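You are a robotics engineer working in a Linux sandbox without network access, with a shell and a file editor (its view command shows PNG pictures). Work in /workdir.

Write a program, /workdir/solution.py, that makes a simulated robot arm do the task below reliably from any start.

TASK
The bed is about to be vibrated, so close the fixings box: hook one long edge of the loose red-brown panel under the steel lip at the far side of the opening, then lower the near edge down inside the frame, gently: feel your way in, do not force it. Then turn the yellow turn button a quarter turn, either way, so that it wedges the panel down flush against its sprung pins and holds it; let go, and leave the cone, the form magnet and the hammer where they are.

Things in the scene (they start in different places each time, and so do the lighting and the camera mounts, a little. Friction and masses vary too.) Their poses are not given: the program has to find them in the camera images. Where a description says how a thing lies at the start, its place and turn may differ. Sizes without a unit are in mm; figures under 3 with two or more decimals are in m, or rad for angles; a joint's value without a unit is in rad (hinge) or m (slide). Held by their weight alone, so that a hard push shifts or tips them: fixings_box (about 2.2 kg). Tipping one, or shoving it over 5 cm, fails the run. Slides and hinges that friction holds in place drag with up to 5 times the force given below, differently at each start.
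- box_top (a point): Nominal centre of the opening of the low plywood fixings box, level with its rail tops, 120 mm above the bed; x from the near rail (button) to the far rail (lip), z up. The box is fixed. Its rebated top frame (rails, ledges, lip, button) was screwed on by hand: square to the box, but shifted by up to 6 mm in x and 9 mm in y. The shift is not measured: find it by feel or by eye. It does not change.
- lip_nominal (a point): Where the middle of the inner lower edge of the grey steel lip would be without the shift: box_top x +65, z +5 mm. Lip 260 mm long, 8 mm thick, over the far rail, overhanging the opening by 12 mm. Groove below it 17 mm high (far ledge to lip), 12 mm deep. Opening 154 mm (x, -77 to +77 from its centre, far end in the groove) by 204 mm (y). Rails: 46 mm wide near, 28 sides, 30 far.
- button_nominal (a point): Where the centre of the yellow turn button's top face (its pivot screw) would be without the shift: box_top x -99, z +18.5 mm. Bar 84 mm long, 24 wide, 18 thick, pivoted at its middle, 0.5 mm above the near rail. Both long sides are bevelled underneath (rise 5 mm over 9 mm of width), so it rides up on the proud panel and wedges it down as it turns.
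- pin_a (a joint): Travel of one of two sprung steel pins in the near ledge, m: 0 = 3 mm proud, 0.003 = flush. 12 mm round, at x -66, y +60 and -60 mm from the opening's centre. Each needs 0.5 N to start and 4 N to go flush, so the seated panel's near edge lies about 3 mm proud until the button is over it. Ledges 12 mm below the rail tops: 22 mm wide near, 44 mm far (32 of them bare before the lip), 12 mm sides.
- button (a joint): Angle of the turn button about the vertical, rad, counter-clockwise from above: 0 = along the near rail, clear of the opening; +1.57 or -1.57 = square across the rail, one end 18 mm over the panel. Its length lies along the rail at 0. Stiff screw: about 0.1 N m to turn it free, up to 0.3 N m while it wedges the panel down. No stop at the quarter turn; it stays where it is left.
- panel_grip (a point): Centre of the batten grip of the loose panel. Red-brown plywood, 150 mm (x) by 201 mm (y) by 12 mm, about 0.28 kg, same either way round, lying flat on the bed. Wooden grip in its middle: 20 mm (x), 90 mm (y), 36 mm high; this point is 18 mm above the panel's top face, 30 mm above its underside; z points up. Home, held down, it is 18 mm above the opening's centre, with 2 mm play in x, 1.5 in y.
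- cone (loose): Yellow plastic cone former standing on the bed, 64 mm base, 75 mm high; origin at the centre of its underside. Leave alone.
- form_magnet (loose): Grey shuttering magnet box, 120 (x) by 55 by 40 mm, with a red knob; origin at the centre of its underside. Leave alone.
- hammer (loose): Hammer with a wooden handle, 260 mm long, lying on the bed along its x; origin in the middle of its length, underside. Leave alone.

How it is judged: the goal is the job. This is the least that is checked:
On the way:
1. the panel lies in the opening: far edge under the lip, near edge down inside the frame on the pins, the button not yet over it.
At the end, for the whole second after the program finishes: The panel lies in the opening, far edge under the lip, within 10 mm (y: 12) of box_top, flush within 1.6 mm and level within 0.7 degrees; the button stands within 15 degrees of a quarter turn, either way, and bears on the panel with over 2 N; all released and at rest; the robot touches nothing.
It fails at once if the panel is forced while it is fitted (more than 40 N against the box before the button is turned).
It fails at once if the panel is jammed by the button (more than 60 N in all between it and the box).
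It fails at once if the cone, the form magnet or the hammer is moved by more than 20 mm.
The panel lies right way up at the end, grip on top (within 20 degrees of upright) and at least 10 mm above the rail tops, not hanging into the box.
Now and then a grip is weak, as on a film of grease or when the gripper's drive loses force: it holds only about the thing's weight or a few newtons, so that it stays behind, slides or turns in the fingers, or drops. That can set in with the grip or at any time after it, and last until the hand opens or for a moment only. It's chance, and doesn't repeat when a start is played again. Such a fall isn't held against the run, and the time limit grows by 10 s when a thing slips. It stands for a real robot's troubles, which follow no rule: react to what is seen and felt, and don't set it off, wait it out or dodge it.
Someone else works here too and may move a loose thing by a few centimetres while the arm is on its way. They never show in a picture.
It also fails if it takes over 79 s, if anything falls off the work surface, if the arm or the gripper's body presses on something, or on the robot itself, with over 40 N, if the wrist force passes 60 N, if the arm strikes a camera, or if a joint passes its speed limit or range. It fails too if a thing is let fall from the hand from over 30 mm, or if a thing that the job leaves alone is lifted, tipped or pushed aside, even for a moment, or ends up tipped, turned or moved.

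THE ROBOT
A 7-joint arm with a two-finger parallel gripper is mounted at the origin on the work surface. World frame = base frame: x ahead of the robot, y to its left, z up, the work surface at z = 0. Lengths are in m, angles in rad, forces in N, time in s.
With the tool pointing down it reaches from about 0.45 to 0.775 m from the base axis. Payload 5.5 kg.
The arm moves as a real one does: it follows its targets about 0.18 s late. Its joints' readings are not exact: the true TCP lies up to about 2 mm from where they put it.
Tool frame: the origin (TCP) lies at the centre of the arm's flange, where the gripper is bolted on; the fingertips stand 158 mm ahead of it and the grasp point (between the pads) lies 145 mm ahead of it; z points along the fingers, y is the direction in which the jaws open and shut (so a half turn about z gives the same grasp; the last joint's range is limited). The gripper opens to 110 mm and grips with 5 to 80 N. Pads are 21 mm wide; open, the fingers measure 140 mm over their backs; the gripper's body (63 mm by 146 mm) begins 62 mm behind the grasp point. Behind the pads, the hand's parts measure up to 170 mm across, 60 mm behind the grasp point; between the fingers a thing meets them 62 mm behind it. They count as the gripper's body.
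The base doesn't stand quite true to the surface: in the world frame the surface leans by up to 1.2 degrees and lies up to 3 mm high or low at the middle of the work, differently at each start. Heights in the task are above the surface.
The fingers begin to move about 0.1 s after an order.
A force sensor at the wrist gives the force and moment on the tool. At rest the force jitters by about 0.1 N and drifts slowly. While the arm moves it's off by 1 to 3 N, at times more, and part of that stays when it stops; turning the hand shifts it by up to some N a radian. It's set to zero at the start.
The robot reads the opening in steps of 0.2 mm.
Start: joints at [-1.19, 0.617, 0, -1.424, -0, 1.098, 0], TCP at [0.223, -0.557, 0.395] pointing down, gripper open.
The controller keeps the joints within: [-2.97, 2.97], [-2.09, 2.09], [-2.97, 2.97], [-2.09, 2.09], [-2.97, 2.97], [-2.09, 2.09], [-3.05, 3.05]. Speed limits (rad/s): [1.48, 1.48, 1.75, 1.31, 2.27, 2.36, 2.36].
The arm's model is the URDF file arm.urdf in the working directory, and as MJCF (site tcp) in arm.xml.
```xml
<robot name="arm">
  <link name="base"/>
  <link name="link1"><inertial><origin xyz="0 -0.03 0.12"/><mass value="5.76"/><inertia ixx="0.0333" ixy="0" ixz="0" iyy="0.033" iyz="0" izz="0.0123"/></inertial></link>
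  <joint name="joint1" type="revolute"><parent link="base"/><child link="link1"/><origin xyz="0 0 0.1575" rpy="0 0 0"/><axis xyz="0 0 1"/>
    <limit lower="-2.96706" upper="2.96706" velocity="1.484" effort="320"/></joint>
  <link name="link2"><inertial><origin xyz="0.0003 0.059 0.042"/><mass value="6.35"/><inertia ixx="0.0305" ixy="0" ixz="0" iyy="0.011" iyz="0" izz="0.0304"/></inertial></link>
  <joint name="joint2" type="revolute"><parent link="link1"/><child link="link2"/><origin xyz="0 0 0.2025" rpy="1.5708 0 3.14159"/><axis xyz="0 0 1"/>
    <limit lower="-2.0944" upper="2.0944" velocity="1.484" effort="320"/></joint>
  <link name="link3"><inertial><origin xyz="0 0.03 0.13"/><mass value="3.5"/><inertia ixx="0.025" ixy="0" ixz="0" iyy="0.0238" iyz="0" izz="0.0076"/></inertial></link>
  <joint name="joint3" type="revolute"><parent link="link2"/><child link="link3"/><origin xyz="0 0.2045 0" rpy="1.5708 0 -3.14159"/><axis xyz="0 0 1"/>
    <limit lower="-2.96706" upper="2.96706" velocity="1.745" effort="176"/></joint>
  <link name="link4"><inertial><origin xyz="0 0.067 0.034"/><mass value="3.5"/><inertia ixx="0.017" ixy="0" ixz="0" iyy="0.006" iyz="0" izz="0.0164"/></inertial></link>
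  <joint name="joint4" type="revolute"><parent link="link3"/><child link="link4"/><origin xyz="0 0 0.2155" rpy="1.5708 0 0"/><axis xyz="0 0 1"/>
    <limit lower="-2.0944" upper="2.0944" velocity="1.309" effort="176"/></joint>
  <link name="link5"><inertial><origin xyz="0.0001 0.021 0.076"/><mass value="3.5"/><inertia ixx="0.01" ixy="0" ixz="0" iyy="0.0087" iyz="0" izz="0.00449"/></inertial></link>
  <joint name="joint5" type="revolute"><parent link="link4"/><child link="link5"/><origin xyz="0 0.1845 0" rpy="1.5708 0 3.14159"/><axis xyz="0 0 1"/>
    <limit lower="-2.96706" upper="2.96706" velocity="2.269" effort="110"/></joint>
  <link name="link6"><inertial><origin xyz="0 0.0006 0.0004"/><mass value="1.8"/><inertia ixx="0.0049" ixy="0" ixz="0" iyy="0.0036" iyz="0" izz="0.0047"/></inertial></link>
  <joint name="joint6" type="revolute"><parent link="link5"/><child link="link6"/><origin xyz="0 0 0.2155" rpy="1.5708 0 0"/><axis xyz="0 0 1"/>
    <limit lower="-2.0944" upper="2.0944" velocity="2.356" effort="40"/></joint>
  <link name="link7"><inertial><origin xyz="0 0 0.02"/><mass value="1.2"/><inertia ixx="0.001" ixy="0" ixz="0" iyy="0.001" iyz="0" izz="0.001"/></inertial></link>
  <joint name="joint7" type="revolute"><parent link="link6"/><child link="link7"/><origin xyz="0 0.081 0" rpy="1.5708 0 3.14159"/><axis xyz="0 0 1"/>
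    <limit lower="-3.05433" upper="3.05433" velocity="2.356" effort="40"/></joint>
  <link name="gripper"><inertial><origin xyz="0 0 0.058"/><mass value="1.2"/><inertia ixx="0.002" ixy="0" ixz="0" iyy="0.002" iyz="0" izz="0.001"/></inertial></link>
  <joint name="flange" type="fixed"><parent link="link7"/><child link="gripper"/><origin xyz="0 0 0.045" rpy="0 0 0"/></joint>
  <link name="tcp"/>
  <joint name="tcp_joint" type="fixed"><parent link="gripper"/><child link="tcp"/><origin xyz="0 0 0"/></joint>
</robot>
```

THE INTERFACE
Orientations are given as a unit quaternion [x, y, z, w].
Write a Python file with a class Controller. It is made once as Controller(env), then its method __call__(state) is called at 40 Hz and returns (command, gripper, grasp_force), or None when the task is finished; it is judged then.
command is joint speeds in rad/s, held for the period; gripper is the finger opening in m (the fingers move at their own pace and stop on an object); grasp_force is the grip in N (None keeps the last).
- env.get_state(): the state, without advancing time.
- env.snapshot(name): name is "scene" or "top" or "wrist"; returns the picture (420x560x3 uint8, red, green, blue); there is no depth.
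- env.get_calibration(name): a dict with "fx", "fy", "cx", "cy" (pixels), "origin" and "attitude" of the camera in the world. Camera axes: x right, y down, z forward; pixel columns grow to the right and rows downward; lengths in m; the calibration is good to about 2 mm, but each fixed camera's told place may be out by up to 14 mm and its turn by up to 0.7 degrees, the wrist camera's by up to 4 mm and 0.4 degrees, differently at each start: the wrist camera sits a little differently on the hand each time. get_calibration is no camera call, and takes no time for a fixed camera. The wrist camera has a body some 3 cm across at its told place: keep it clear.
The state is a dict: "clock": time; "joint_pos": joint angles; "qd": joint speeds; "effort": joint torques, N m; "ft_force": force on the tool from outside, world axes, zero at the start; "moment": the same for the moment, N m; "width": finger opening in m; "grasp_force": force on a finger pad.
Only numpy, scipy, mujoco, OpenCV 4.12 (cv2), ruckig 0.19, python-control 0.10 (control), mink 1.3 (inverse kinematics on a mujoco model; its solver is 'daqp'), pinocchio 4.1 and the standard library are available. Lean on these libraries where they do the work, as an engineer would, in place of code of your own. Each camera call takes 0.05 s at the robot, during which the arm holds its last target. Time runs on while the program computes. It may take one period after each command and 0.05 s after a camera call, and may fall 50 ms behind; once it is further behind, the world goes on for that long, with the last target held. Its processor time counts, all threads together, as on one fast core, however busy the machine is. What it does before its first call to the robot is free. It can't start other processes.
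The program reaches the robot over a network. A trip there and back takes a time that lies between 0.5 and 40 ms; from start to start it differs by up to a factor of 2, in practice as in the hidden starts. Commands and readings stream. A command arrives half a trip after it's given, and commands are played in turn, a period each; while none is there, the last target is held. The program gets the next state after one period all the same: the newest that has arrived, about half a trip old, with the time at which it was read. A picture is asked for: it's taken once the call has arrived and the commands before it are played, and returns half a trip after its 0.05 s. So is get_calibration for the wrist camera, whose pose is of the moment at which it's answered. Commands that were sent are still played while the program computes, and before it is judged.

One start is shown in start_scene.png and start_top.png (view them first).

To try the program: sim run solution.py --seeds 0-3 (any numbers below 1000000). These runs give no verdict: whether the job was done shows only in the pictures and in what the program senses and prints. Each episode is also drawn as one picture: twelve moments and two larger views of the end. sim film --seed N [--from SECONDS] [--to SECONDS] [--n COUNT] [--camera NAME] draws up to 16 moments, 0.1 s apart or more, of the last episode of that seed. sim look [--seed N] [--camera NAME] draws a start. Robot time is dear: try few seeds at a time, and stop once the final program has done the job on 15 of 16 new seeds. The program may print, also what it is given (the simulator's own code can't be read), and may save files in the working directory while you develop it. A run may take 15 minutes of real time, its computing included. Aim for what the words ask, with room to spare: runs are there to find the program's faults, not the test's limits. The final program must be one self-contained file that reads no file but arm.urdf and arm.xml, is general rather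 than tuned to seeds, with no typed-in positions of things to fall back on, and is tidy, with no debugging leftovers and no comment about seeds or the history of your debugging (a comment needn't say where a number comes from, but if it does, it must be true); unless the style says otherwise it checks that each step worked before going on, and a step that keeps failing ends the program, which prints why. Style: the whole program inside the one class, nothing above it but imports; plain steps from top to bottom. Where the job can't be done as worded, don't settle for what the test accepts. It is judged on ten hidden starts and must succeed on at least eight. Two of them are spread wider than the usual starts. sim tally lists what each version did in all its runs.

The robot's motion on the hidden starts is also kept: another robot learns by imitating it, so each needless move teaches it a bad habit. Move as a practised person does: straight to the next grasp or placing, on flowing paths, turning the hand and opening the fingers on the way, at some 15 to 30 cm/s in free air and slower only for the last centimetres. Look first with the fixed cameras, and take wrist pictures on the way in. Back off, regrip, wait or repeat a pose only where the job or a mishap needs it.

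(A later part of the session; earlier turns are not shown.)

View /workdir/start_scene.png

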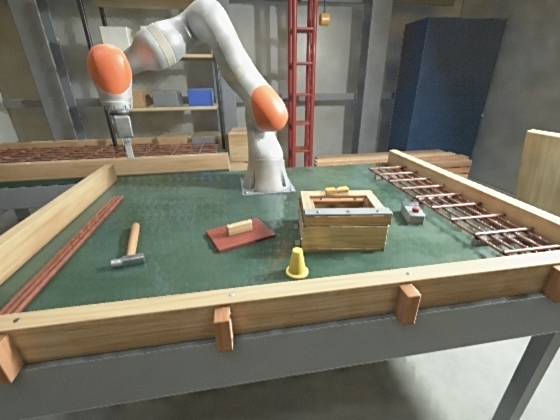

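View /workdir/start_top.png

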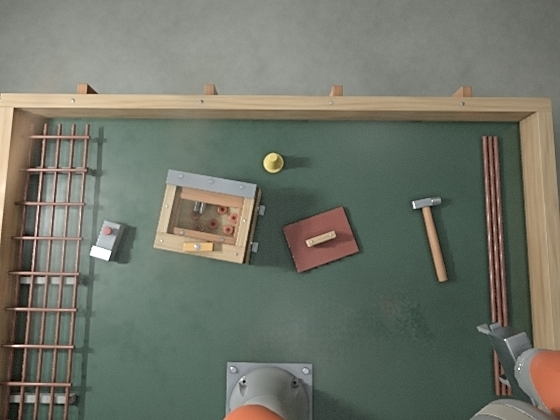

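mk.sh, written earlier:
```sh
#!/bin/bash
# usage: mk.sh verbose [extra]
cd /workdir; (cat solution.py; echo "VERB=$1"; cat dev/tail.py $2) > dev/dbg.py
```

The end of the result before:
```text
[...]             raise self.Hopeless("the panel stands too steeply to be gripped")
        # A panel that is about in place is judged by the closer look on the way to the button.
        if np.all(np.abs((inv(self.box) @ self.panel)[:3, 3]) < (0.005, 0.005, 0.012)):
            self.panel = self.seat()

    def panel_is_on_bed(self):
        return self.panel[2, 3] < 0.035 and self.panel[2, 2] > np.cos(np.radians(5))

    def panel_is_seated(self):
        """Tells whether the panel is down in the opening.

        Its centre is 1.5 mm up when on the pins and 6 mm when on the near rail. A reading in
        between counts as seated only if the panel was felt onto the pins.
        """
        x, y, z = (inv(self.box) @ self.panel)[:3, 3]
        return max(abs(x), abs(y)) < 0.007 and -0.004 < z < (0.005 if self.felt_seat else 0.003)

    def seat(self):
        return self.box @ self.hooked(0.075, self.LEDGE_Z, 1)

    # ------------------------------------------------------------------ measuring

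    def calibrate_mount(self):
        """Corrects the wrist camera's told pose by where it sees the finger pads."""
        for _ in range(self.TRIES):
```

```bash
cd /workdir && wc -l solution.py && sed -n 1,480p solution.py
```

```bash
cd /workdir && sed -n '480,$p' solution.py | cat -n | sed 's/^ *\([0-9]*\)\t/\1 /' | cut -d' ' -f2- ; cat dev/ed.py; cat dev/mk.sh
```

```text
1001 solution.py
import itertools
from collections import deque
from types import SimpleNamespace

import cv2
import mink
import mujoco
import numpy as np
import ruckig
from numpy.linalg import inv, norm
from scipy.interpolate import CubicHermiteSpline
from scipy.spatial.transform import Rotation


class Controller:
    """Closes the fixings box: picks up the panel, hooks it in, lowers it and turns the button.

    The steps are generators that yield once per control period. Poses are 4x4 matrices:
    the box at the centre of its opening, the panel and the button at the centres of their top
    faces, the hand at the grasp point. A hand goal is (x, y, z, yaw, lean about x, lean about y).
    """

    PERIOD = 0.025
    PICTURE_AGE = 0.053         # when the camera call returns
    TRIES = 6
    JOINT_SPEEDS = 0.85 * np.array([1.48, 1.48, 1.75, 1.31, 2.27, 2.36, 2.36])
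    GRASP_POINT = 0.145         # ahead of the flange
    TRAVEL_HEIGHT = 0.24        # of the grasp point: a carried panel clears the box
    CAMERA_OVERHANG = 0.104     # from the held panel's centre: the camera sees past its end
    BOX_HEIGHT = 0.120
    PANEL_LENGTH, PANEL_THICKNESS, GRIP_WIDTH = 0.150, 0.012, 0.020
    LEDGE_Z, LIP_X, GROOVE_END_X = -0.012, 0.065, 0.077
    BUTTON_TOP, BUTTON_WIDTH = (-0.099, 0.0, 0.0185), 0.024
    PANEL_BLOCK = (-75, -100.5, -12), (75, 100.5, 0)    # mm
    LIP_BLOCK = (63, -130, 0), (107, 130, 13)           # mm
    FRAME_BLOCK = (-123, -130, -12), (107, 130, 0)      # mm
    UP = np.array([0, 0, 1.0, 0, 0, 0])

    class Mishap(Exception):
        """A step went wrong in a way that another try may mend."""

    class Hopeless(Exception):
        """The job cannot be finished."""

    def __init__(self, env):
        cv2.setNumThreads(1)
        model = mujoco.MjModel.from_xml_path("arm.xml")
        model.jnt_range[3, 1] = -0.2    # the elbow never straightens
        self.arm, self.twin = mink.Configuration(model), mink.Configuration(model)
        self.hand_task = mink.FrameTask("tcp", "site", position_cost=1.0, orientation_cost=0.3)
        self.elbow_task = mink.PostureTask(model, cost=[0, 0, 0.02, 0, 0, 0, 0])
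        self.elbow_task.set_target(np.zeros(7))
        self.limits = [mink.ConfigurationLimit(model, gain=0.5, min_distance_from_limits=0.015)]
        self.build_models()

        self.env = env
        self.state = env.get_state()
        self.arm.update(self.state["joint_pos"])
        self.goal = self.as_goal(self.hand(), np.pi)
        self.strokes, self.time = [], 0.0
        self.opening, self.grip = self.state["width"], 60.0
        self.forces, self.pad_forces, self.zero = deque(maxlen=6), deque(maxlen=3), np.zeros(6)
        self.carrying, self.felt_seat, self.spot, self.y_trim = False, False, None, 0.0
        self.steps = self.job()

    def __call__(self, state):
        self.state = state
        self.forces.append(np.r_[state["ft_force"], state["moment"]])
        self.pad_forces.append(state["grasp_force"])
        try:
            next(self.steps)
        except StopIteration:
            return None
        except (self.Hopeless, self.Mishap) as reason:
            self.report(f"stopped, because {reason}")
            return None
        return self.joint_speeds(), self.opening, self.grip

    # ------------------------------------------------------------------ the job

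    def job(self):
        self.survey()
        upset = False
        for _ in range(self.TRIES):
            try:
                if upset and not (yield from self.let_go_safely()):
                    yield from self.search_for_panel()
                upset = False
                if not self.panel_is_seated():
                    yield from self.reach_for_panel()
                    yield from self.pick_up_panel()
                    yield from self.fit_panel()
                if (yield from self.go_to_button()):
                    break
                self.report("the panel's near edge lies on the rail")
            except self.Mishap as mishap:
                self.report(mishap)
                upset, self.felt_seat = True, False
        else:
            raise self.Hopeless("the panel could not be fitted")
        for _ in range(self.TRIES):
            yield from self.turn_button()
            if (yield from self.leave_button()):
                self.report("the box is closed")
                return
        raise self.Hopeless("the button could not be turned")

    def report(self, news):
        print(f"{self.state['clock']:.1f} s: {news}")

    def survey(self):
        """Finds the panel and the box with the top camera and calibrates the wrist camera."""
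        self.lenses = {name: self.env.get_calibration(name) for name in ("top", "wrist")}
        self.mount = inv(self.hand()) @ self.told_pose("wrist")
        self.calibrate_mount()
        for _ in range(self.TRIES):
            view = self.look("top")
            outline = self.panel_outline(view)
            middle = self.on_plane(view, np.array([[280.0, 210.0]]), self.BOX_HEIGHT)[0]
            box, _ = self.match_frame(view, self.pose(middle), 0.55, (-20, 0, 20))
            self.box, match = self.match_frame(view, box, 0.04, np.arange(-30, 31, 2))
            if outline is not None and match > 0.45:
                self.panel = self.flat_panel(view, outline, self.PANEL_THICKNESS)
                self.box_doubt = self.doubt(20, 8, 0.8, 1.5)
                return
        raise self.Hopeless("the top camera does not show both the panel and the box")

    def reach_for_panel(self):
        """Brings the open fingers round the panel's grip, looking twice more on the way."""
        self.choose_hand_turn()
        self.opening = 0.064
        above = self.panel_grasp(0.07)
        if self.distance(above - self.goal) > 0.08:
            self.move(np.r_[above[:2], max(self.TRAVEL_HEIGHT - 0.02, above[2] + 0.03), above[3:]])
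            yield from self.follow(lead=0.55)
            self.move(above, speed=0.2)
            yield from self.follow(within=0.09)
            self.track_panel(self.doubt(20, 8, 1.5, 5))
        self.move(self.panel_grasp(0.04), speed=0.15)
        yield from self.follow(within=0.03)
        for _ in range(self.TRIES):
            if self.track_panel(self.doubt(20, 2, 0.25, 5)) < 0.008:
                break
            self.move(self.panel_grasp(0.04))
            yield from self.follow(within=0.01)
        else:
            raise self.Mishap("the panel does not lie still")
        self.tare()
        self.move(self.panel_grasp(0.0), speed=0.09 if self.panel_is_on_bed() else 0.02)
        if (yield from self.follow(within=0.0015, limit=10)):
            raise self.Mishap("the fingers met something on the way to the grip")

    def pick_up_panel(self):
        """Grips the panel, measures how it sits in the hand and lifts it clear."""
        way_up = self.way_up()
        if self.panel_is_on_bed():
            self.spot = SimpleNamespace(goal=self.goal.copy(), panel=self.panel, way_up=way_up)
            self.take_bed_plane()
        if not (yield from self.close_on(self.GRIP_WIDTH, 60)):
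            raise self.Mishap("the fingers missed the grip")
        self.carrying = True
        self.held = inv(self.grasp_frame())
        yield from self.lift_panel(way_up, measure=True)

    def fit_panel(self):
        for _ in range(3):
            yield from self.carry_to_box()
            if (yield from self.hook_far_edge()) and (yield from self.lower_near_edge()):
                self.felt_seat = True
                yield from self.release(0.046)
                return
            self.report("the panel did not go in as expected")
            self.box_doubt = self.box_doubt + self.doubt(2, 3, 0.1, 0.3)
            yield from self.lift_panel(self.UP)
        raise self.Mishap("the panel does not go in with this grip")

    def carry_to_box(self):
        """Brings the tilted panel over the opening, measuring the frame on the way in.

        It comes in a little short of its place, so that it hides neither lip nor side rail.
        """
        self.move(self.panel_goal(0.051, 0.075, 8, y=0.004 * self.side))
        yield from self.follow(within=0.02)
        self.track_box()
        for height, aside in ((0.032, 0.006), (0.030, 0.006), (0.065, 0.020), (0.032, 0.006),
                              (0.030, 0.006)):
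            self.move(self.panel_goal(0.051, height, 11, y=aside * self.side), speed=0.15)
            yield from self.follow(within=0.009)
            if self.track_box() and height < 0.04:
                return
        raise self.Mishap("the frame cannot be made out")

    def hook_far_edge(self):
        """Feels the far edge down onto the far ledge, then forward to the end of the groove."""
        forward, down = self.box[:3, 0], -self.box[:3, 2]
        self.move(self.panel_goal(0.059, 0.006, 15), speed=0.08)
        yield from self.follow(lead=0.25, limit=8)
        self.move(self.panel_goal(0.059, self.LEDGE_Z + 0.002, 15), speed=0.018)
        yield from self.follow(until=lambda: self.held_edge(1)[1] < 0.006, limit=8)
        self.tare()
        touched = yield from self.follow(lead=0.1, limit=3, along=down, give=True)
        if not touched:
            self.move(self.panel_goal(0.059, self.LEDGE_Z - 0.009, 15), speed=0.005)
            touched = yield from self.follow(limit=2, along=down, give=True)
        early = self.held_edge(1)[1] - self.LEDGE_Z
        if early > 0.006:
            self.shift_from_rail()
            return False
        if not touched:
            return False
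        self.box = self.box @ self.pose((0, 0, early))

        self.move(self.panel_goal(0.0745, self.LEDGE_Z + 0.0008, 12), speed=0.025)
        touched = yield from self.follow(lead=0.1, limit=4, along=forward, give=True)
        if not touched:
            self.move(self.panel_goal(0.082, self.LEDGE_Z + 0.0008, 12), speed=0.005)
            touched = yield from self.follow(limit=2.2, along=forward, give=True)
        beyond = self.held_edge(1)[0] - self.GROOVE_END_X
        if not touched or beyond < -0.005:
            return False
        self.box = self.box @ self.pose((beyond, 0, 0))
        return True

    def lower_near_edge(self):
        """Swings the panel down about its far edge until the pins take its weight."""
        down = -self.box[:3, 2]
        self.move(self.panel_goal(0.0752, self.LEDGE_Z + 0.0008, 11), speed=0.02)
        yield from self.follow(lead=0.2, give=True)
        self.move(self.panel_goal(0.0752, self.LEDGE_Z + 0.0005, 2), speed=0.015)
        touched = yield from self.follow(lead=0.1, limit=5, along=down, give=True)
        if not touched:
            self.move(self.panel_goal(0.0752, self.LEDGE_Z, -1), speed=0.005)
            yield from self.follow(limit=2, along=down, give=True)
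        return self.held_edge(-1)[1] < -0.005

    def go_to_button(self):
        """Moves on to the button and tells, from a look on the way, if the panel is seated."""
        self.button_angle = 0.0
        clear = self.box[2, 3] + 0.07
        if self.goal[2] < clear:
            self.move(np.r_[self.goal[:2], clear, self.goal[3:]], speed=0.2)
            yield from self.follow(until=lambda: self.commanded()[2] > clear - 0.025)
        self.opening = 0.046
        self.move(self.button_grasp(0.05))
        yield from self.follow(within=0.014)
        if not self.inspect_box():
            raise self.Mishap("the panel is not in the opening")
        return self.panel_is_seated()

    def turn_button(self):
        """Grips the button and turns it square to the rail, giving way to side forces."""
        self.move(self.button_grasp(0.022), speed=0.15)
        yield from self.follow(lead=0.35)
        self.tare()
        self.move(self.button_grasp(0.0), speed=0.08 if self.felt_seat else 0.02)
        if (yield from self.follow(within=0.001, limit=10)):
            return
        if not (yield from self.close_on(self.BUTTON_WIDTH, 70)):
            return
        self.button_angle = self.side * np.pi / 2
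        self.move(self.button_grasp(0.0), turn_speed=1.0)
        slipping = lambda: self.grip_is_weak() or self.state["width"] > self.BUTTON_WIDTH + 0.005
        yield from self.follow(until=slipping, within=0.001, limit=25, give=True)
        self.halt()

    def leave_button(self):
        """Lets go, draws back and tells whether the button stands square."""
        yield from self.release(max(0.046, self.state["width"] + 0.015))
        self.move(np.r_[self.goal[:2], self.button_grasp(0.055)[2], self.goal[3:]], speed=0.15)
        yield from self.follow(within=0.002)
        seated = self.inspect_box() and self.panel_is_seated()
        miss = np.degrees(abs(self.button_angle - self.side * np.pi / 2))
        if miss > 7:
            self.report(f"the button is {miss:.0f} degrees from square")
            return False
        if not seated:
            raise self.Hopeless("the panel does not look flush under the button")
        return True

    # ------------------------------------------------------------------ handling the panel

    def choose_hand_turn(self):
        """Chooses which way round to grip and to fit the panel, for the least wrist turning."""
        bearing = lambda pose: np.arctan2(pose[1, 3], pose[0, 3]) + np.pi
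        options = []
        for half_turn, side in itertools.product((0, np.pi), (1, -1)):
            panel = self.panel @ self.pose(turn=(0, 0, half_turn))
            grip_yaw = self.as_goal(panel @ self.grasp_frame(), bearing(panel))[3]
            fit_yaw = self.yaw(self.box) + np.pi - side * np.pi / 2
            wrist = np.array([self.state["joint_pos"][6], bearing(panel) - grip_yaw,
                              bearing(self.box) - fit_yaw])
            camera = (inv(self.box) @ panel @ self.grasp_frame() @ self.mount)[:3, 3]
            cramped = np.all(np.abs(camera) < (0.16, 0.17, 0.06))
            cost = np.abs(np.diff(wrist)).sum() + 5 * cramped + 20 * (np.abs(wrist).max() > 2.8)
            options.append((cost, panel, grip_yaw, side, fit_yaw))
        _, self.panel, self.grip_yaw, self.side, self.fit_yaw = min(options, key=lambda o: o[0])

    def grasp_frame(self):
        """The hand in the panel's frame."""
        offset = self.CAMERA_OVERHANG + self.mount[0, 3]
        height = 0.018 if self.panel_is_on_bed() else 0.022
        return self.pose((0, -offset, height)) @ self.upright(np.pi / 2)

    def panel_grasp(self, height):
        hand = self.panel @ self.pose((0, 0, height)) @ self.grasp_frame()
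        return self.as_goal(hand, self.grip_yaw)

    def hooked(self, x, z, tilt, y=0.0):
        """The panel in the box's frame: its far edge has its top at x and its bottom at z, and its
        near edge is raised by tilt degrees."""
        tilt = np.radians(tilt)
        edge = self.pose((x - self.PANEL_THICKNESS * np.sin(tilt), y, z), (0, tilt, 0))
        return edge @ self.pose((-self.PANEL_LENGTH / 2, 0, self.PANEL_THICKNESS))

    def panel_goal(self, x, z, tilt, y=0.0):
        """The hand goal that puts the held panel in a hooked() pose."""
        way_round = self.pose(turn=(0, 0, 0 if self.side > 0 else np.pi))
        panel = self.box @ self.hooked(x, z, tilt, y + self.y_trim) @ way_round
        return self.as_goal(panel @ inv(self.held), self.fit_yaw)

    def held_edge(self, end):
        """The x of the top and the z of the bottom of the far (1) or near (-1) edge, in the box."""
        panel = inv(self.box) @ self.hand() @ self.held
        x, _, z, _ = panel @ [end * self.side * self.PANEL_LENGTH / 2, 0, 0, 1]
        return x, z - self.PANEL_THICKNESS * panel[2, 2]

    def button_grasp(self, height):
        button = self.box @ self.pose(self.BUTTON_TOP) @ self.pose((0, 0, 0.001 + height))
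        turn = self.side * np.pi / 2 + self.button_angle
        return self.as_goal(button @ self.upright(turn), self.fit_yaw + self.button_angle)

    def shift_from_rail(self):
        """After landing on a side rail: aims the next try away from the side that hit."""
        load = self.forces[-1] - self.zero
        flange = self.hand() @ [0, 0, -self.GRASP_POINT, 1]
        moment = load[3:] + np.cross(flange[:3] - self.box[:3, 3], load[:3])
        self.y_trim -= 0.0015 * np.sign(moment @ self.box[:3, 0])

    def way_up(self):
        """The direction of the lift: it slants away from a box whose frame may overhang the panel."""
        panel, frame = self.corners(self.panel, self.PANEL_BLOCK), self.corners(self.box, self.FRAME_BLOCK)
        axes = [sign * np.array([*pose[:2, k], 0]) / norm(pose[:2, k])
                for pose in (self.panel, self.box) for k in (0, 1) for sign in (1, -1)]
        gaps = [np.min(panel @ axis) - np.max(frame @ axis) for axis in axes]
        if max(gaps) > 0.045 or self.panel[2, 3] > 0.09:
            return self.UP
        return self.UP + np.r_[0.22 * axes[np.argmax(gaps)], 0, 0, 0]

    def lift_panel(self, way_up, measure=False):
        """Starts the panel up to travel height, first drawing it out if it is under the lip."""
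        self.tare()
        panel = inv(self.box) @ self.hand() @ self.held
        corners = self.corners(panel, self.PANEL_BLOCK)
        if np.any(np.all((corners > (0.061, -0.12, -0.02)) & (corners < (0.085, 0.12, 0.003)), 1)):
            hinge = self.box @ self.pose((0.072, 0, self.LEDGE_Z))
            swing = max(0.0, np.radians(14) - np.arcsin(panel[0, 2]))
            hand = inv(hinge) @ self.hand()
            for back in (0.001, 0.020):
                hand_out = hinge @ self.pose((-back, 0, 0.0005), (0, swing, 0)) @ hand
                self.move(self.as_goal(hand_out, self.goal[3]), speed=0.03)
                if (yield from self.follow(lead=0.05, limit=15, give=True)):
                    raise self.Mishap("the panel is stuck under the lip")
        start = self.goal[2]
        lowest = self.corners(self.hand() @ self.held, self.PANEL_BLOCK)[:, 2].min()
        rise = max(self.TRAVEL_HEIGHT - start, self.box[2, 3] + 0.06 - lowest)
        self.move(self.goal + rise * way_up, speed=0.24)
        risen = lambda height: lambda: self.commanded()[2] > start + min(height, 0.9 * rise)
        if (yield from self.follow(until=risen(0.03), limit=20)):
            raise self.Mishap("the panel is stuck")
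        if measure:
            self.measure_held_panel(self.look("wrist"))
        yield from self.follow(until=risen(0.09))

    def close_on(self, width, force):
        """Closes the fingers and tells whether they hold something of this width."""
        self.opening, self.grip = 0.0, force
        for _ in range(40):
            yield
            if min(self.pad_forces) > 2:
                break
        return abs(self.state["width"] - width) < 0.003

    def grip_is_weak(self):
        return max(self.pad_forces) < 0.4 * self.grip or self.state["width"] < 0.012

    def release(self, opening):
        self.carrying, self.opening = False, opening
        for _ in range(30):
            yield
            if self.state["width"] > opening - 0.008:
                break

    def let_go_safely(self):
        """Opens the fingers, first setting a carried panel back where it came from unless it is
        already down in the opening. Tells whether it is known where the panel then lies.
        """
        self.goal, self.strokes = self.commanded(), []
        if not self.carrying:
            yield from self.release(0.064)
            return False
        self.carrying = False
        over_spot = lambda z: self.spot.goal + (z - self.spot.goal[2]) * self.spot.way_up
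        off_line = lambda: self.distance(self.goal - over_spot(self.goal[2])) > 0.012
        empty = lambda: self.state["width"] < 0.012
        panel = inv(self.box) @ self.hand() @ self.held
        lowest = self.corners(panel, self.PANEL_BLOCK)[:, 2].min()
        in_opening = norm(panel[:2, 3]) < 0.05 and lowest < 0.004
        if in_opening and self.held_edge(1)[0] > self.GROOVE_END_X - 0.003:
            yield from self.release(0.046)
            self.panel = self.seat()
            return True
        if not in_opening:
            route, landing = [], self.spot.goal - 0.001 * self.UP
            if off_line():
                height = max(self.goal[2], self.TRAVEL_HEIGHT)
                route = [self.goal + (height - self.goal[2]) * self.UP, over_spot(height)]
            if route or self.goal[2] > landing[2] + 0.08:
                route.append(over_spot(landing[2] + 0.08))
            for goal in route:
                if not empty():
                    self.move(goal)
                    yield from self.follow(until=empty, lead=0.2)
            # With a light grip, a panel that hangs askew swings level as it lands.
            for grip, speed, limit in ((self.grip, 0.04, 4), (6, 0.025, 7)):
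                if not empty():
                    self.grip = grip
                    self.tare()
                    self.move(landing, speed=speed)
                    yield from self.follow(until=empty, limit=limit)
            self.goal, self.strokes = self.commanded(), []
        yield from self.release(0.064)
        back = self.goal[2] < 0.13 and not off_line()
        self.panel = self.spot.panel if back else self.hand() @ self.held
        return back

    def search_for_panel(self):
        """Rises and looks for the panel wherever, and at whatever slant, it has come to lie."""
        self.move(self.goal + np.r_[-0.05 * self.hand()[:3, 2], 0, 0, 0])
        yield from self.follow(lead=0.35)
        self.opening = 0.11
        target = self.panel[:2, 3]
        for height in (0.35, 0.40, 0.40, 0.33):
            place = target * np.clip(norm(target), 0.45, 0.72) / norm(target)
            self.move(np.r_[place, height, self.goal[3], 0, 0])
            yield from self.follow(within=0.004)
            view = self.look("wrist")
            outline = self.panel_outline(view)
            if outline is None:
                continue
            if self.locate_panel(view, outline):
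                break
            target = self.flat_panel(view, outline, self.BOX_HEIGHT / 2)[:2, 3]
        else:
            raise self.Hopeless("the panel cannot be found lying grip up")
        if self.panel[2, 2] < np.cos(np.radians(58)):
            raise self.Hopeless("the panel stands too steeply to be gripped")
        # A panel that is about in place is judged by the closer look on the way to the button.
        if np.all(np.abs((inv(self.box) @ self.panel)[:3, 3]) < (0.005, 0.005, 0.012)):
            self.panel = self.seat()

    def panel_is_on_bed(self):
        return self.panel[2, 3] < 0.035 and self.panel[2, 2] > np.cos(np.radians(5))

    def panel_is_seated(self):
        """Tells whether the panel is down in the opening.

        Its centre is 1.5 mm up when on the pins and 6 mm when on the near rail. A reading in
        between counts as seated only if the panel was felt onto the pins.
        """
        x, y, z = (inv(self.box) @ self.panel)[:3, 3]
        return max(abs(x), abs(y)) < 0.007 and -0.004 < z < (0.005 if self.felt_seat else 0.003)

    def seat(self):
        return self.box @ self.hooked(0.075, self.LEDGE_Z, 1)

    # ------------------------------------------------------------------ measuring

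    def calibrate_mount(self):
        """Corrects the wrist camera's told pose by where it sees the finger pads."""
        for _ in range(self.TRIES):
```

```text
        for _ in range(self.TRIES):
            view = self.look("wrist")
            view.pose, view.free[:] = self.mount, 1
            half = 500 * self.state["width"]
            darker = (-3, 0, 0)
            pads = np.vstack([edges for y in (half, -half) for edges in (
                self.edge((-9.5, y, 13), (9.5, y, 13), (0, 0, 1), darker, spacing=1.2),
                self.edge((10.5, y, 12), (10.5, y, -12), (1, 0, 0), darker, spacing=1.2),
                self.edge((-10.5, y + 0.3 * np.sign(y), 13), (-10.5, y + 2.2 * np.sign(y), 13),
                          (0, 0, 1), darker, spacing=0.3))])
            pads[:, :3] -= self.mount[:3, 3]
            told = self.pose(self.mount[:3, 3])
            start = self.slide_edges(view, pads, told, 6, 3, 0)
            fit = self.fit_edges(view, pads, start, self.doubt(3, 3, 0.2, 0.2))
            if fit.good:
                self.mount = told @ inv(fit.pose) @ self.mount
                return
        raise self.Hopeless("the wrist camera does not show the finger pads")

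    def track_panel(self, doubt):
        """Measures the lying panel afresh and returns how far that moved the grasp."""
        view = self.look("wrist")
        edges, shift, turn, share = self.panel_edges, 60, 12, 0.65
        if not self.panel_is_on_bed():
            self.cover(view, self.box, self.LIP_BLOCK)
            edges, shift, turn, share = np.vstack([edges, self.batten_edges]), 9, 2, 0.45
        start = self.slide_edges(view, edges, self.panel, shift, 0, turn)
        fit = self.fit_edges(view, edges, start, doubt, share=share)
        if not fit.good or fit.spread > 0.002:
            raise self.Mishap("the panel is not where it was")
        before = self.panel_grasp(0.0)
        self.panel = fit.pose
        return self.distance(self.panel_grasp(0.0) - before)

    def take_bed_plane(self):
        """Gives the box the lean and the height of the bed, as measured on the lying panel."""
        if self.box_doubt[0, 0] > 0.01 ** 2:
            x, y, _ = (inv(self.panel) @ self.box)[:3, 3]
            self.box = self.panel @ self.pose((x, y, self.BOX_HEIGHT - self.PANEL_THICKNESS),
                                              (0, 0, self.yaw(self.box) - self.yaw(self.panel)))
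            self.box_doubt = self.doubt(20, 5, 0.3, 1.5)

    def measure_held_panel(self, view):
        """Measures how the panel sits in the hand, just after it has been lifted."""
        expected = view.hand @ self.held
        start = self.slide_edges(view, self.panel_edges, expected, 9, 12, 1)
        fit = self.fit_edges(view, self.panel_edges, start, self.jaw_doubt(0.3), prior=expected,
                             share=0.72)
        if not fit.good or self.displacement(fit.pose, expected) > 0.010:
            raise self.Mishap("the panel has not come up squarely with the hand")
        self.held = inv(view.hand) @ fit.pose

    def check_for_slip(self, view):
        """Checks the held panel by marks that the box behind it cannot be taken for.

        A small slip is allowed for from then on; a large one calls for a new grip.
        """
        expected = pose = view.hand @ self.held
        for _ in range(3):
            fit = self.fit_edges(view, self.slip_marks, pose, self.jaw_doubt(0.1), prior=expected,
                                 share=0.55, reaches=(6, 5, 3, 3))
            pose, moved = fit.pose, self.displacement(fit.pose, expected)
            if moved < 0.002:
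                break
        if not fit.good or fit.spread > 0.0015 or moved > 0.007:
            raise self.Mishap("the panel has slipped in the fingers")
        if moved >= 0.002:
            self.held, self.y_trim = inv(view.hand) @ pose, 0.0

    @staticmethod
    def jaw_doubt(play):
        """Covariance of the held panel, which is free only in the plane of the pads."""
        return np.diag(np.r_[np.array([2 * play, 3, 3]) / 1000, np.radians([2, play, play])] ** 2)

    def track_box(self):
        """Measures the frame past the held panel; tells whether that is good enough to go in."""
        view = self.look("wrist")
        self.check_for_slip(view)
        self.cover(view, view.hand @ self.held, self.PANEL_BLOCK)
        before = self.box
        if self.box_doubt[1, 1] > 0.004 ** 2:
            self.box, _ = self.match_frame(view, self.box, 0.045, (0,))
        start = self.slide_edges(view, self.frame_edges, self.box, 7.5, 9, 2)
        doubt = self.box_doubt + self.doubt(1.5, 1.0, 0.05, 0.3)
        fit = self.fit_edges(view, self.frame_edges, start, doubt, prior=self.box)
        if not fit.good:
            self.box_doubt = self.box_doubt + self.doubt(4, 2, 0, 0.5)
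            return False
        self.box, self.box_doubt = fit.pose, fit.doubt
        return (norm((self.box - before)[:2, 3]) < 0.006
                and np.all(np.sqrt(fit.doubt.diagonal()[:3]) < (0.0012, 0.0005, 0.0018)))

    def inspect_box(self):
        """Measures the button and the panel; tells whether the panel was seen in the opening."""
        view = self.look("wrist")
        pivot = self.box @ self.pose(self.BUTTON_TOP)
        angles = self.side * np.radians(np.arange(-44, 136, 2))
        bar = np.array([(x, y, 0) for x in (-0.009, 0, 0.009) for y in np.linspace(-0.04, 0.04, 17)])
        points = np.concatenate([Rotation.from_euler("z", a).apply(bar) for a in angles])
        colours = self.colours(view, pivot, points).reshape(len(angles), -1, 3) + 8.0
        yellow = np.log(colours[..., 1] / colours[..., 2])
        seen = self.is_free(view, self.project(view, pivot, points)).reshape(yellow.shape)
        angle = angles[np.argmax((yellow * seen).sum(1) / (seen.sum(1) + 1))]
        start = pivot @ self.pose(turn=(0, 0, angle))
        fit = self.fit_edges(view, self.button_edges, start, self.doubt(2, 0.5, 0.1, 5), share=0.4)
        if fit.good:
            angle += self.yaw(inv(start) @ fit.pose)
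            self.box[:2, 3] += fit.pose[:2, 3] - pivot[:2, 3]
        self.button_angle = angle

        # The spacing of the grip's screws gives their height, and that how far the near edge is up.
        start = self.slide_edges(view, self.screw_edges, self.seat(), 9, 6, 1)
        fit = self.fit_edges(view, self.screw_edges, start, self.doubt(5, 10, 0.05, 1),
                             prior=self.seat())
        if fit.good:
            slant = 2 * (inv(self.seat()) @ fit.pose)[2, 3] / self.PANEL_LENGTH
            screws = self.pose((0, 0, 0.037))
            self.panel = fit.pose @ screws @ self.pose(turn=(0, slant, 0)) @ inv(screws)
        return fit.good

    def locate_panel(self, view, outline):
        """Fits the panel, at any height and slant, from several guesses; tells if one worked."""
        guesses = [self.flat_panel(view, outline, z) for z in (0.012, 0.125, 0.14)]
        guesses += [self.box @ self.hooked(0.075, self.LEDGE_Z, tilt) for tilt in (1, 5, 11)]
        hull = cv2.convexHull(outline.astype(np.float32))
        quad = cv2.approxPolyN(hull, 4).reshape(4, 2).astype(float)
        face = np.array([(-75, -100.5, 0), (-75, 100.5, 0), (75, 100.5, 0), (75, -100.5, 0)]) / 1000
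        for corners in (np.roll(quad[::way], first, 0) for way in (1, -1) for first in (0, 1)):
            _, turns, places, _ = cv2.solvePnPGeneric(face, corners, view.lens, None,
                                                      flags=cv2.SOLVEPNP_IPPE)
            poses = [view.pose @ self.pose(p.ravel(), t.ravel()) for p, t in zip(places, turns)]
            guesses += [pose for pose in poses if pose[2, 2] > 0.2]
        self.cover(view, self.box, self.LIP_BLOCK)
        fits = []
        for guess, rim in itertools.product(guesses, (self.panel_edges, self.sunk_panel_edges)):
            edges = np.vstack([rim, self.batten_edges])
            fit = self.fit_edges(view, edges, guess, self.doubt(10, 10, 6, 6), share=0.55)
            if fit.good and fit.spread < 0.003:
                fits.append(fit)
        if fits:
            self.panel = max(fits, key=lambda fit: fit.score).pose
        return bool(fits)

    # ------------------------------------------------------------------ pictures

    def build_models(self):
        """Edge samples of the parts, in mm, and the colour plan of the frame.

        An edge's cue weighs log green, log red/green and log green/blue so that the sum
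        falls from the part to its surroundings. Where its side face shows, the edge seen is
        the one depth lower; with a depth of NaN it is then left out.
        """
        def chain(points, z, cue, depth=0.0, spacing=6.0):
            return np.vstack([
                self.edge((*a, z), (*b, z), (b[1] - a[1], a[0] - b[0], 0), cue, depth, spacing)
                for a, b in zip(points, points[1:])])

        def ring(x0, x1, y):
            return [(x0, -y), (x1, -y), (x1, y), (x0, y), (x0, -y)]

        def circle(y, radius, corners):
            angles = np.linspace(0, 2 * np.pi, corners + 1)
            return np.c_[radius * np.cos(angles), y + radius * np.sin(angles)]

        self.panel_edges = chain(ring(-75, 75, 100.5), 0, (0, 4, -4), depth=12)
        self.sunk_panel_edges = chain(ring(-75, 75, 100.5), 0, (0, 4, -4))
        self.batten_edges = chain(ring(-10, 10, 45), 35.5, (0, -4, 4), depth=35.5, spacing=4)
        screws = [chain(circle(y, 4, corners=10), 37, (0, -3, -4)) for y in (-30, 30)]
        self.screw_edges = np.vstack(screws)
        self.slip_marks = np.vstack([
            chain([(75, -100), (75, 20)], 0, (0, 4, -4), spacing=4),
            chain([(-75, 20), (-75, -100)], 0, (0, 4, -4), spacing=4),
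            screws[0]])
        self.button_edges = np.vstack([
            chain([(12, -38), (12, 38)], -1, (0, 0, 6), depth=12, spacing=3),
            chain([(-12, 38), (-12, -38)], -1, (0, 0, 6), depth=12, spacing=3),
            chain(circle(0, 9.5, corners=16), 1, (0, 0, -4))])
        self.frame_edges = np.vstack([
            chain(ring(65, 107, 130), 13, (1.5, 0, -6)),
            chain([(-111, 130), (-123, 130), (-123, -130), (-111, -130)], 0, (2, 2, 0), spacing=4),
            chain([(60, -102), (-77, -102), (-77, 102), (60, 102)], 0, (2, -5, 0)),
            chain(ring(-55, 33, 90)[::-1], -12, (1, 3, 0), depth=np.nan)])

        # How well each of four colours (rail, ledge, steel, bed) suits each 3 mm cell.
        x, y = np.meshgrid(np.arange(-165, 166, 3), np.abs(np.arange(-165, 166, 3)))
        self.frame_plan = np.zeros(x.shape + (4,), np.float32)
        self.frame_plan[(x > -140) & (x < 124) & (y < 147)] = (-0.7, -1, -0.5, 0)
        self.frame_plan[(x > -123) & (x < 107) & (y < 130)] = (1, 0, -1, -1)
        self.frame_plan[(x > -77) & (x < 107) & (y < 102)] = (0, 1, -1, -1)
        self.frame_plan[(x > -55) & (x < 33) & (y < 90)] = (0.75, 0.3, 0, -0.5)
        self.frame_plan[(x > 65) & (x < 107) & (y < 130)] = (-1, -1, 1, -0.5)

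    @staticmethod
    def edge(a, b, outward, cue, depth=0.0, spacing=6.0):
        """Rows of point, outward direction, tangent, cue and the depth of the side face."""
        a, b = np.array(a, float), np.array(b, float)
        count = max(3, int(norm(b - a) / spacing))
        points = a + np.outer((np.arange(count) + 0.7) / (count + 0.4), b - a)
        shared = np.r_[outward / norm(outward), (b - a) / norm(b - a), cue, depth / 1000]
        return np.c_[points / 1000, np.tile(shared, (count, 1))]

    def told_pose(self, name):
        lens = self.lenses[name]
        return self.pose(lens["origin"], Rotation.from_quat(lens["attitude"]).as_rotvec())

    def look(self, name):
        """Takes a picture; the view's free mask leaves out what the hand hides."""
        before = self.env.get_state()
        image = self.env.snapshot(name)
        after = self.state = self.env.get_state()
        c = self.lenses[name]
        view = SimpleNamespace(
            image=image, free=np.ones(image.shape[:2], np.uint8), pose=self.told_pose(name),
            lens=np.array([[c["fx"], 0, c["cx"]], [0, c["fy"], c["cy"]], [0, 0, 1]]))
        if name == "wrist":
            joints = CubicHermiteSpline(*([s[key] for s in (before, after)]
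                                          for key in ("clock", "joint_pos", "qd")))
            view.hand = self.hand(joints(after["clock"] - self.PICTURE_AGE))
            view.pose = view.hand @ self.mount
            for side in (500 * after["width"], -500 * after["width"]):
                back = side + 16 * np.sign(side)
                self.cover(view, view.hand, ((-12, side, -70), (12, back, 14)))
            self.cover(view, view.hand, ((-25, -85, -90), (25, 85, -62)))
        return view

    @staticmethod
    def project(view, pose, points):
        camera = inv(view.pose) @ pose
        rays = (points @ camera[:3, :3].T + camera[:3, 3]) @ view.lens.T
        return rays[..., :2] / np.maximum(rays[..., 2:], 0.01)

    @staticmethod
    def on_plane(view, pixels, z):
        rays = np.c_[pixels, np.ones(len(pixels))] @ (view.pose[:3, :3] @ inv(view.lens)).T
        return view.pose[:3, 3] + rays * (z - view.pose[2, 3]) / rays[:, 2:]

    def cover(self, view, pose, block):
        """Marks the part of the picture that a block hides."""
        pixels = self.project(view, np.eye(4), self.corners(pose, block))
        outline = cv2.convexHull(np.round(pixels).astype(np.int32))
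        cv2.fillConvexPoly(view.free, outline, 0)
        cv2.polylines(view.free, [outline], True, 0, 7)

    @staticmethod
    def sample(image, pixels, mode=cv2.INTER_LINEAR):
        grid = pixels.astype(np.float32).reshape(len(pixels), -1, 2)
        return cv2.remap(image, grid, None, mode).reshape(pixels.shape[:-1] + image.shape[2:])

    def is_free(self, view, pixels):
        return self.sample(view.free, pixels, cv2.INTER_NEAREST) > 0

    def colours(self, view, pose, points):
        return self.sample(view.image, self.project(view, pose, points))

    @staticmethod
    def redness(colours):
        """High on the panel, near zero on wood and steel, low on the bed and on the button."""
        logs = np.log(colours.astype(np.float32) + 8)
        return logs[..., 0] - 2 * logs[..., 1] + logs[..., 2]

    def panel_outline(self, view):
        """The outline of the red-brown patch within reach that is most like the panel, or None."""
        red = (cv2.blur(self.redness(view.image), (3, 3)) > 0.18).astype(np.uint8)
        red = cv2.morphologyEx(red, cv2.MORPH_OPEN, np.ones((5, 5), np.uint8))
        patches = cv2.findContours(red, cv2.RETR_EXTERNAL, cv2.CHAIN_APPROX_NONE)[0]
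        best, least = None, np.inf
        for patch in sorted(patches, key=cv2.contourArea, reverse=True)[:10]:
            outline = patch[:, 0].astype(float)
            ground = self.on_plane(view, outline, 0.0)[:, :2].astype(np.float32)
            centre, sides, _ = cv2.minAreaRect(ground)
            if min(sides) > 0.07 and max(sides) < 0.42 and 0.3 < norm(centre) < 0.87:
                fill = cv2.contourArea(ground) / np.prod(sides)
                unlike = np.abs(np.log(np.sort(sides) / (0.150, 0.201))).sum() + 3 * (1 - fill)
                if unlike < least:
                    best, least = outline, unlike
        return best

    def flat_panel(self, view, outline, z):
        ground = self.on_plane(view, outline, z)[:, :2].astype(np.float32)
        centre, (width, length), angle = cv2.minAreaRect(ground)
        return self.pose((*centre, z), (0, 0, np.radians(angle + 90 * (width > length))))

    def match_frame(self, view, guess, span, turns):
        """Slides the frame's colour plan round a guess; returns the best pose and its match."""
        cell = 0.003
        steps = int(span / cell)
        axis = cell * np.arange(-55 - steps, 56 + steps)
        grid = np.dstack([*np.meshgrid(axis, axis), np.full((len(axis),) * 2, 0.010)])
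        offsets = np.meshgrid(*[axis[55:-55]] * 2)
        results = []
        for turn in np.radians(turns):
            pose = guess @ self.pose(turn=(0, 0, turn))
            pixels = self.project(view, pose, grid)
            colours = self.sample(view.image, pixels)
            red = self.redness(colours)
            free = self.is_free(view, pixels)
            warm = free & (colours[..., 0] > 1.15 * colours[..., 2])
            cool = free & ~warm
            rail_red = np.percentile(red[warm], 30) if warm.any() else 0
            ledge, steel = ((red - rail_red - 0.025) / 0.06).clip(0, 1), (red / 0.2 + 1.35).clip(0, 1)
            kinds = np.dstack([warm * (1 - ledge), warm * ledge, cool * steel, cool * (1 - steel)])
            score = cv2.matchTemplate(kinds.astype(np.float32), self.frame_plan, cv2.TM_CCORR)
            score -= 10 * (offsets[0] ** 2 + offsets[1] ** 2) / span ** 2
            best = np.unravel_index(score.argmax(), score.shape)
            results.append((pose @ self.pose((offsets[0][best], offsets[1][best], 0)),
                            score[best] / self.frame_plan.max(2).sum()))
        return max(results, key=lambda result: result[1])

    def scan_edges(self, view, edges, pose, reach):
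        """Samples the picture across each visible edge point, reach pixels to either side.

        Returns the pixel shift per unit of pose change, the fall of the cue at each shift and
        the colours; None if too little is in view.
        """
        camera = inv(view.pose) @ pose
        points = edges[:, :3].copy()
        side_shows = np.sum(edges[:, 3:6] * (inv(camera)[:3, 3] - points), 1) > 0
        points[side_shows, 2] -= edges[side_shows, 12]
        pixels = np.nan_to_num(self.project(view, pose, points), nan=-1)
        seen = self.is_free(view, pixels)
        if seen.sum() < 15:
            return None
        edges, points, pixels = edges[seen], points[seen], pixels[seen]
        outward, along = (self.project(view, pose, points + 1e-4 * edges[:, k:k + 3]) - pixels
                          for k in (3, 6))
        normal = along[:, ::-1] * (1, -1) / norm(along, axis=1)[:, None]
        normal *= np.sign(np.sum(normal * outward, 1))[:, None]
        rays = points @ camera[:3, :3].T + camera[:3, 3]
        slope = np.c_[normal, -np.sum(normal * rays[:, :2], 1) / rays[:, 2]]
        slope = slope * view.lens[0, 0] / rays[:, 2:] @ camera[:3, :3]

        lines = pixels[:, None] + np.arange(-reach - 2, reach + 3)[:, None] * normal[:, None]
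        colours = self.sample(view.image, lines).astype(np.float32)
        red, green, blue = np.log(colours + 8).transpose(2, 0, 1)
        cue = green * edges[:, 9:10] + (red - green) * edges[:, 10:11] + (green - blue) * edges[:, 11:12]
        fall = (cue[:, :-4] + cue[:, 1:-3] - cue[:, 3:-1] - cue[:, 4:]) / 2
        free = self.is_free(view, lines)
        fall *= free[:, :-4] & free[:, 4:]
        return np.c_[slope, np.cross(points, slope)], fall, colours

    def slide_edges(self, view, edges, pose, shift, rise, turn):
        """Searches a grid of shifts and rises (mm) and turns (degrees) for the best edge match."""
        reach = 150
        scan = self.scan_edges(view, edges[::2], pose, reach)
        if scan is None:
            return pose
        steps = min(12, int(shift / 1.5))
        counts = (steps, steps, int(rise / 3), min(3, int(turn)))
        grid = np.reshape(np.meshgrid(*[np.arange(-n, n + 1) / max(n, 1) for n in counts]), (4, -1)).T
        changes = (grid * (shift / 1000, shift / 1000, rise / 1000, np.radians(turn))).astype(np.float32)
        slope, fall = scan[0][:, [0, 1, 2, 5]].astype(np.float32), scan[1].astype(np.float32)
        blur = 2 * int(0.0007 * shift / steps * np.abs(slope[:, :2]).max()) + 3
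        fall = np.tanh(np.maximum(cv2.dilate(fall, np.ones((1, blur))), 0))
        index = (np.einsum("gk,nk->gn", changes, slope) + reach + 0.5).astype(int).clip(0, 2 * reach)
        best = changes[np.argmax(fall[np.arange(len(fall)), index].sum(1) - np.sum(grid ** 2, 1))]
        return pose @ self.pose(best[:3], (0, 0, best[3]))

    def fit_edges(self, view, edges, pose, doubt, prior=None, share=0.65,
                  reaches=(12, 8, 5, 3, 3)):
        """Robust least-squares fit of a pose to the picture's edges, held to prior by doubt.

        The fit is good if this share of the visible edge points agree with it.
        """
        prior, firmness = pose if prior is None else prior, inv(doubt)
        for reach in reaches:
            scan = self.scan_edges(view, edges, pose, reach)
            if scan is None:
                return SimpleNamespace(pose=pose, good=False, spread=np.inf)
            slope, fall, colours = scan
            shifts = np.arange(-reach, reach + 1.0)
            best = np.argmax(fall * np.exp(-0.5 * (shifts / reach) ** 2), 1)
            strength, miss = fall[np.arange(len(best)), best].clip(0, 1) ** 2, shifts[best]
            if reach == 3:
                contrast = colours[:, :2].mean(1) - colours[:, -2:].mean(1)
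                step = np.einsum("nsc,nc->ns", colours[:, 1:-3] - colours[:, 3:-1], contrast)
                step = np.maximum(step, 0) ** 2 + 1e-6
                miss = step @ shifts / step.sum(1)
            offset = inv(prior) @ pose
            pull = firmness @ np.r_[offset[:3, 3], Rotation.from_matrix(offset[:3, :3]).as_rotvec()]
            change = np.zeros(6)
            for width in reach / 3 * np.array([2, 1, 1, 1]):
                weight = strength / (1 + ((miss - slope @ change) / width) ** 2) ** 2 / 4
                information = slope.T @ (slope * weight[:, None]) + firmness
                change = np.linalg.solve(information, slope.T @ (weight * miss) - pull)
            pose = pose @ self.pose(change[:3], change[3:])
        agree = (strength > 0.1) & (np.abs(miss - slope @ change) < 1.5)
        doubt = inv(information)
        return SimpleNamespace(pose=pose, doubt=doubt, spread=np.sqrt(doubt[:2, :2].trace()),
                               good=agree.mean() > share and agree.sum() > 20, score=weight.sum())

    @staticmethod
    def doubt(place, height, lean, turn):
        """Covariance of a pose from standard deviations in mm and degrees."""
        return np.diag(np.r_[np.array([place, place, height]) / 1000,
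                             np.radians([lean, lean, turn])] ** 2)

    # ------------------------------------------------------------------ motion

    def move(self, goal, speed=0.28, turn_speed=1.2):
        """Adds a smooth stroke to the goal; it blends with those that are still under way."""
        step = goal - self.goal
        length, turn = max(norm(step[:3]), 1e-5), max(norm(step[3:]), 1e-5)
        request, profile = ruckig.InputParameter(1), ruckig.Trajectory(1)
        request.current_position, request.target_position = [0.0], [1.0]
        request.max_velocity = [min(speed / length, turn_speed / turn)]
        request.max_acceleration = [min(0.7 / length, 3.0 / turn)]
        request.max_jerk = [min(3.0 / length, 15.0 / turn)]
        ruckig.Ruckig(1).calculate(request, profile)
        # A long stroke bows outward where its chord would pass too near the base.
        middle = self.goal[:2] + step[:2] / 2
        bow = middle * max(0.0, 0.46 / norm(middle) - 1) * (length > 0.3)
        self.strokes.append((self.time, profile, step, np.r_[bow, 0, 0, 0, 0]))
        self.goal = goal.copy()

    def commanded(self):
        point = self.goal.copy()
        for start, profile, step, bow in self.strokes:
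            done = profile.at_time(min(self.time - start, profile.duration))[0][0]
            point += (1 - done) * (4 * done * bow - step)
        return point

    def time_left(self):
        return max((start + profile.duration - self.time for start, profile, *_ in self.strokes),
                   default=0.0)

    def halt(self):
        """Drops the strokes and takes the target back to where the hand is now."""
        self.goal, self.strokes = self.as_goal(self.hand(), self.commanded()[3]), []

    def follow(self, within=None, lead=0.0, until=None, limit=None, along=None, give=False):
        """Runs on until the hand is within a distance of its goal, or the strokes have only
        lead seconds left, or until() holds.

        Halts and returns True on a force over limit, counted against the direction along if
        that is given. With give, the hand and the box's estimate yield to the other forces.
        """
        for tick in itertools.count():
            if self.carrying and self.grip_is_weak():
                raise self.Mishap("the grip on the panel has given way")
            force = (self.forces[-1] - self.zero)[:3]
            if limit and tick and (norm(force) if along is None else -force @ along) > limit:
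                self.halt()
                return True
            if norm(self.state["ft_force"]) > 35:
                self.halt()
                raise self.Mishap("the hand ran into something")
            if give:
                if along is not None:
                    force = force - along * (force @ along)
                shift = 0.0004 * self.PERIOD * (force - force.clip(-2, 2))
                self.goal[:3] += shift
                self.box[:3, 3] += shift
            if until and until():
                return False
            if within is None:
                if self.time_left() <= lead:
                    return False
            elif self.distance(self.as_goal(self.hand(), self.goal[3]) - self.goal) < within:
                return False
            if tick == 0 or self.time_left() > 0:
                deadline = self.time + 0.8
            elif self.time > deadline:
                return False
            yield

    def tare(self):
        self.zero = np.mean(self.forces, axis=0)

    def joint_speeds(self):
        self.time += self.PERIOD
        self.strokes = [s for s in self.strokes if self.time < s[0] + s[1].duration]
        point = self.commanded()
        flange = (self.pose(point[:3], (*point[4:], 0)) @ self.upright(point[3])
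                  @ self.pose((0, 0, -self.GRASP_POINT)))
        self.hand_task.set_target(mink.SE3.from_matrix(flange))
        speeds = mink.solve_ik(self.arm, [self.hand_task, self.elbow_task], self.PERIOD, "daqp",
                               damping=1e-5, limits=self.limits)
        speeds /= max(1.0, np.max(np.abs(speeds) / self.JOINT_SPEEDS))
        self.arm.integrate_inplace(speeds, self.PERIOD)
        return speeds

    # ------------------------------------------------------------------ geometry

    def hand(self, joints=None):
        self.twin.update(self.state["joint_pos"] if joints is None else joints)
        flange = self.twin.get_transform_frame_to_world("tcp", "site").as_matrix()
        return flange @ self.pose((0, 0, self.GRASP_POINT))

    def as_goal(self, hand, near_yaw):
        axis = np.cross((0, 0, -1), hand[:3, 2])
        lean = axis / np.sinc(np.arccos(min(1.0, -hand[2, 2])) / np.pi)
        yaw = self.yaw(self.pose(turn=-lean) @ hand)
        yaw += 2 * np.pi * np.round((near_yaw - yaw) / (2 * np.pi))
        return np.r_[hand[:3, 3], yaw, lean[:2]]

    @staticmethod
    def distance(step):
        """The size of a step between goals; a turn counts with a lever of 0.1 m."""
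        return norm(step * (1, 1, 1, 0.1, 0.1, 0.1))

    @staticmethod
    def pose(place=(0, 0, 0), turn=(0, 0, 0)):
        matrix = np.eye(4)
        matrix[:3, :3], matrix[:3, 3] = cv2.Rodrigues(np.array(turn, float))[0], place
        return matrix

    def upright(self, yaw):
        """A hand that points straight down."""
        return self.pose(turn=(0, 0, yaw)) @ np.diag([1.0, -1.0, -1.0, 1.0])

    @staticmethod
    def yaw(pose):
        return np.arctan2(pose[1, 0], pose[0, 0])

    def displacement(self, panel, other):
        """How far the furthest corner of the panel lies from where it is in the other pose."""
        return norm(self.corners(panel - other, self.PANEL_BLOCK), axis=1).max()

    @staticmethod
    def corners(pose, block):
        points = np.array(list(itertools.product(*zip(*block)))) / 1000
        return points @ pose[:3, :3].T + pose[:3, 3]
import re
class Ed:
    def __init__(s): s.t=open('/workdir/solution.py').read()
    def rep(s,a,b):
        assert s.t.count(a)==1,(s.t.count(a),a); s.t=s.t.replace(a,b)
    def fn(s,name,new):
        m=re.search(r'    def %s\(.*?(?=\n\n    (def |@|# ---))'%name,s.t,re.S); assert m,name
        s.t=s.t[:m.start()]+new.strip('\n')+s.t[m.end():]
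    def save(s): open('/workdir/solution.py','w').write(s.t)
#!/bin/bash
# usage: mk.sh verbose [extra]
cd /workdir; (cat solution.py; echo "VERB=$1"; cat dev/tail.py $2) > dev/dbg.py
```

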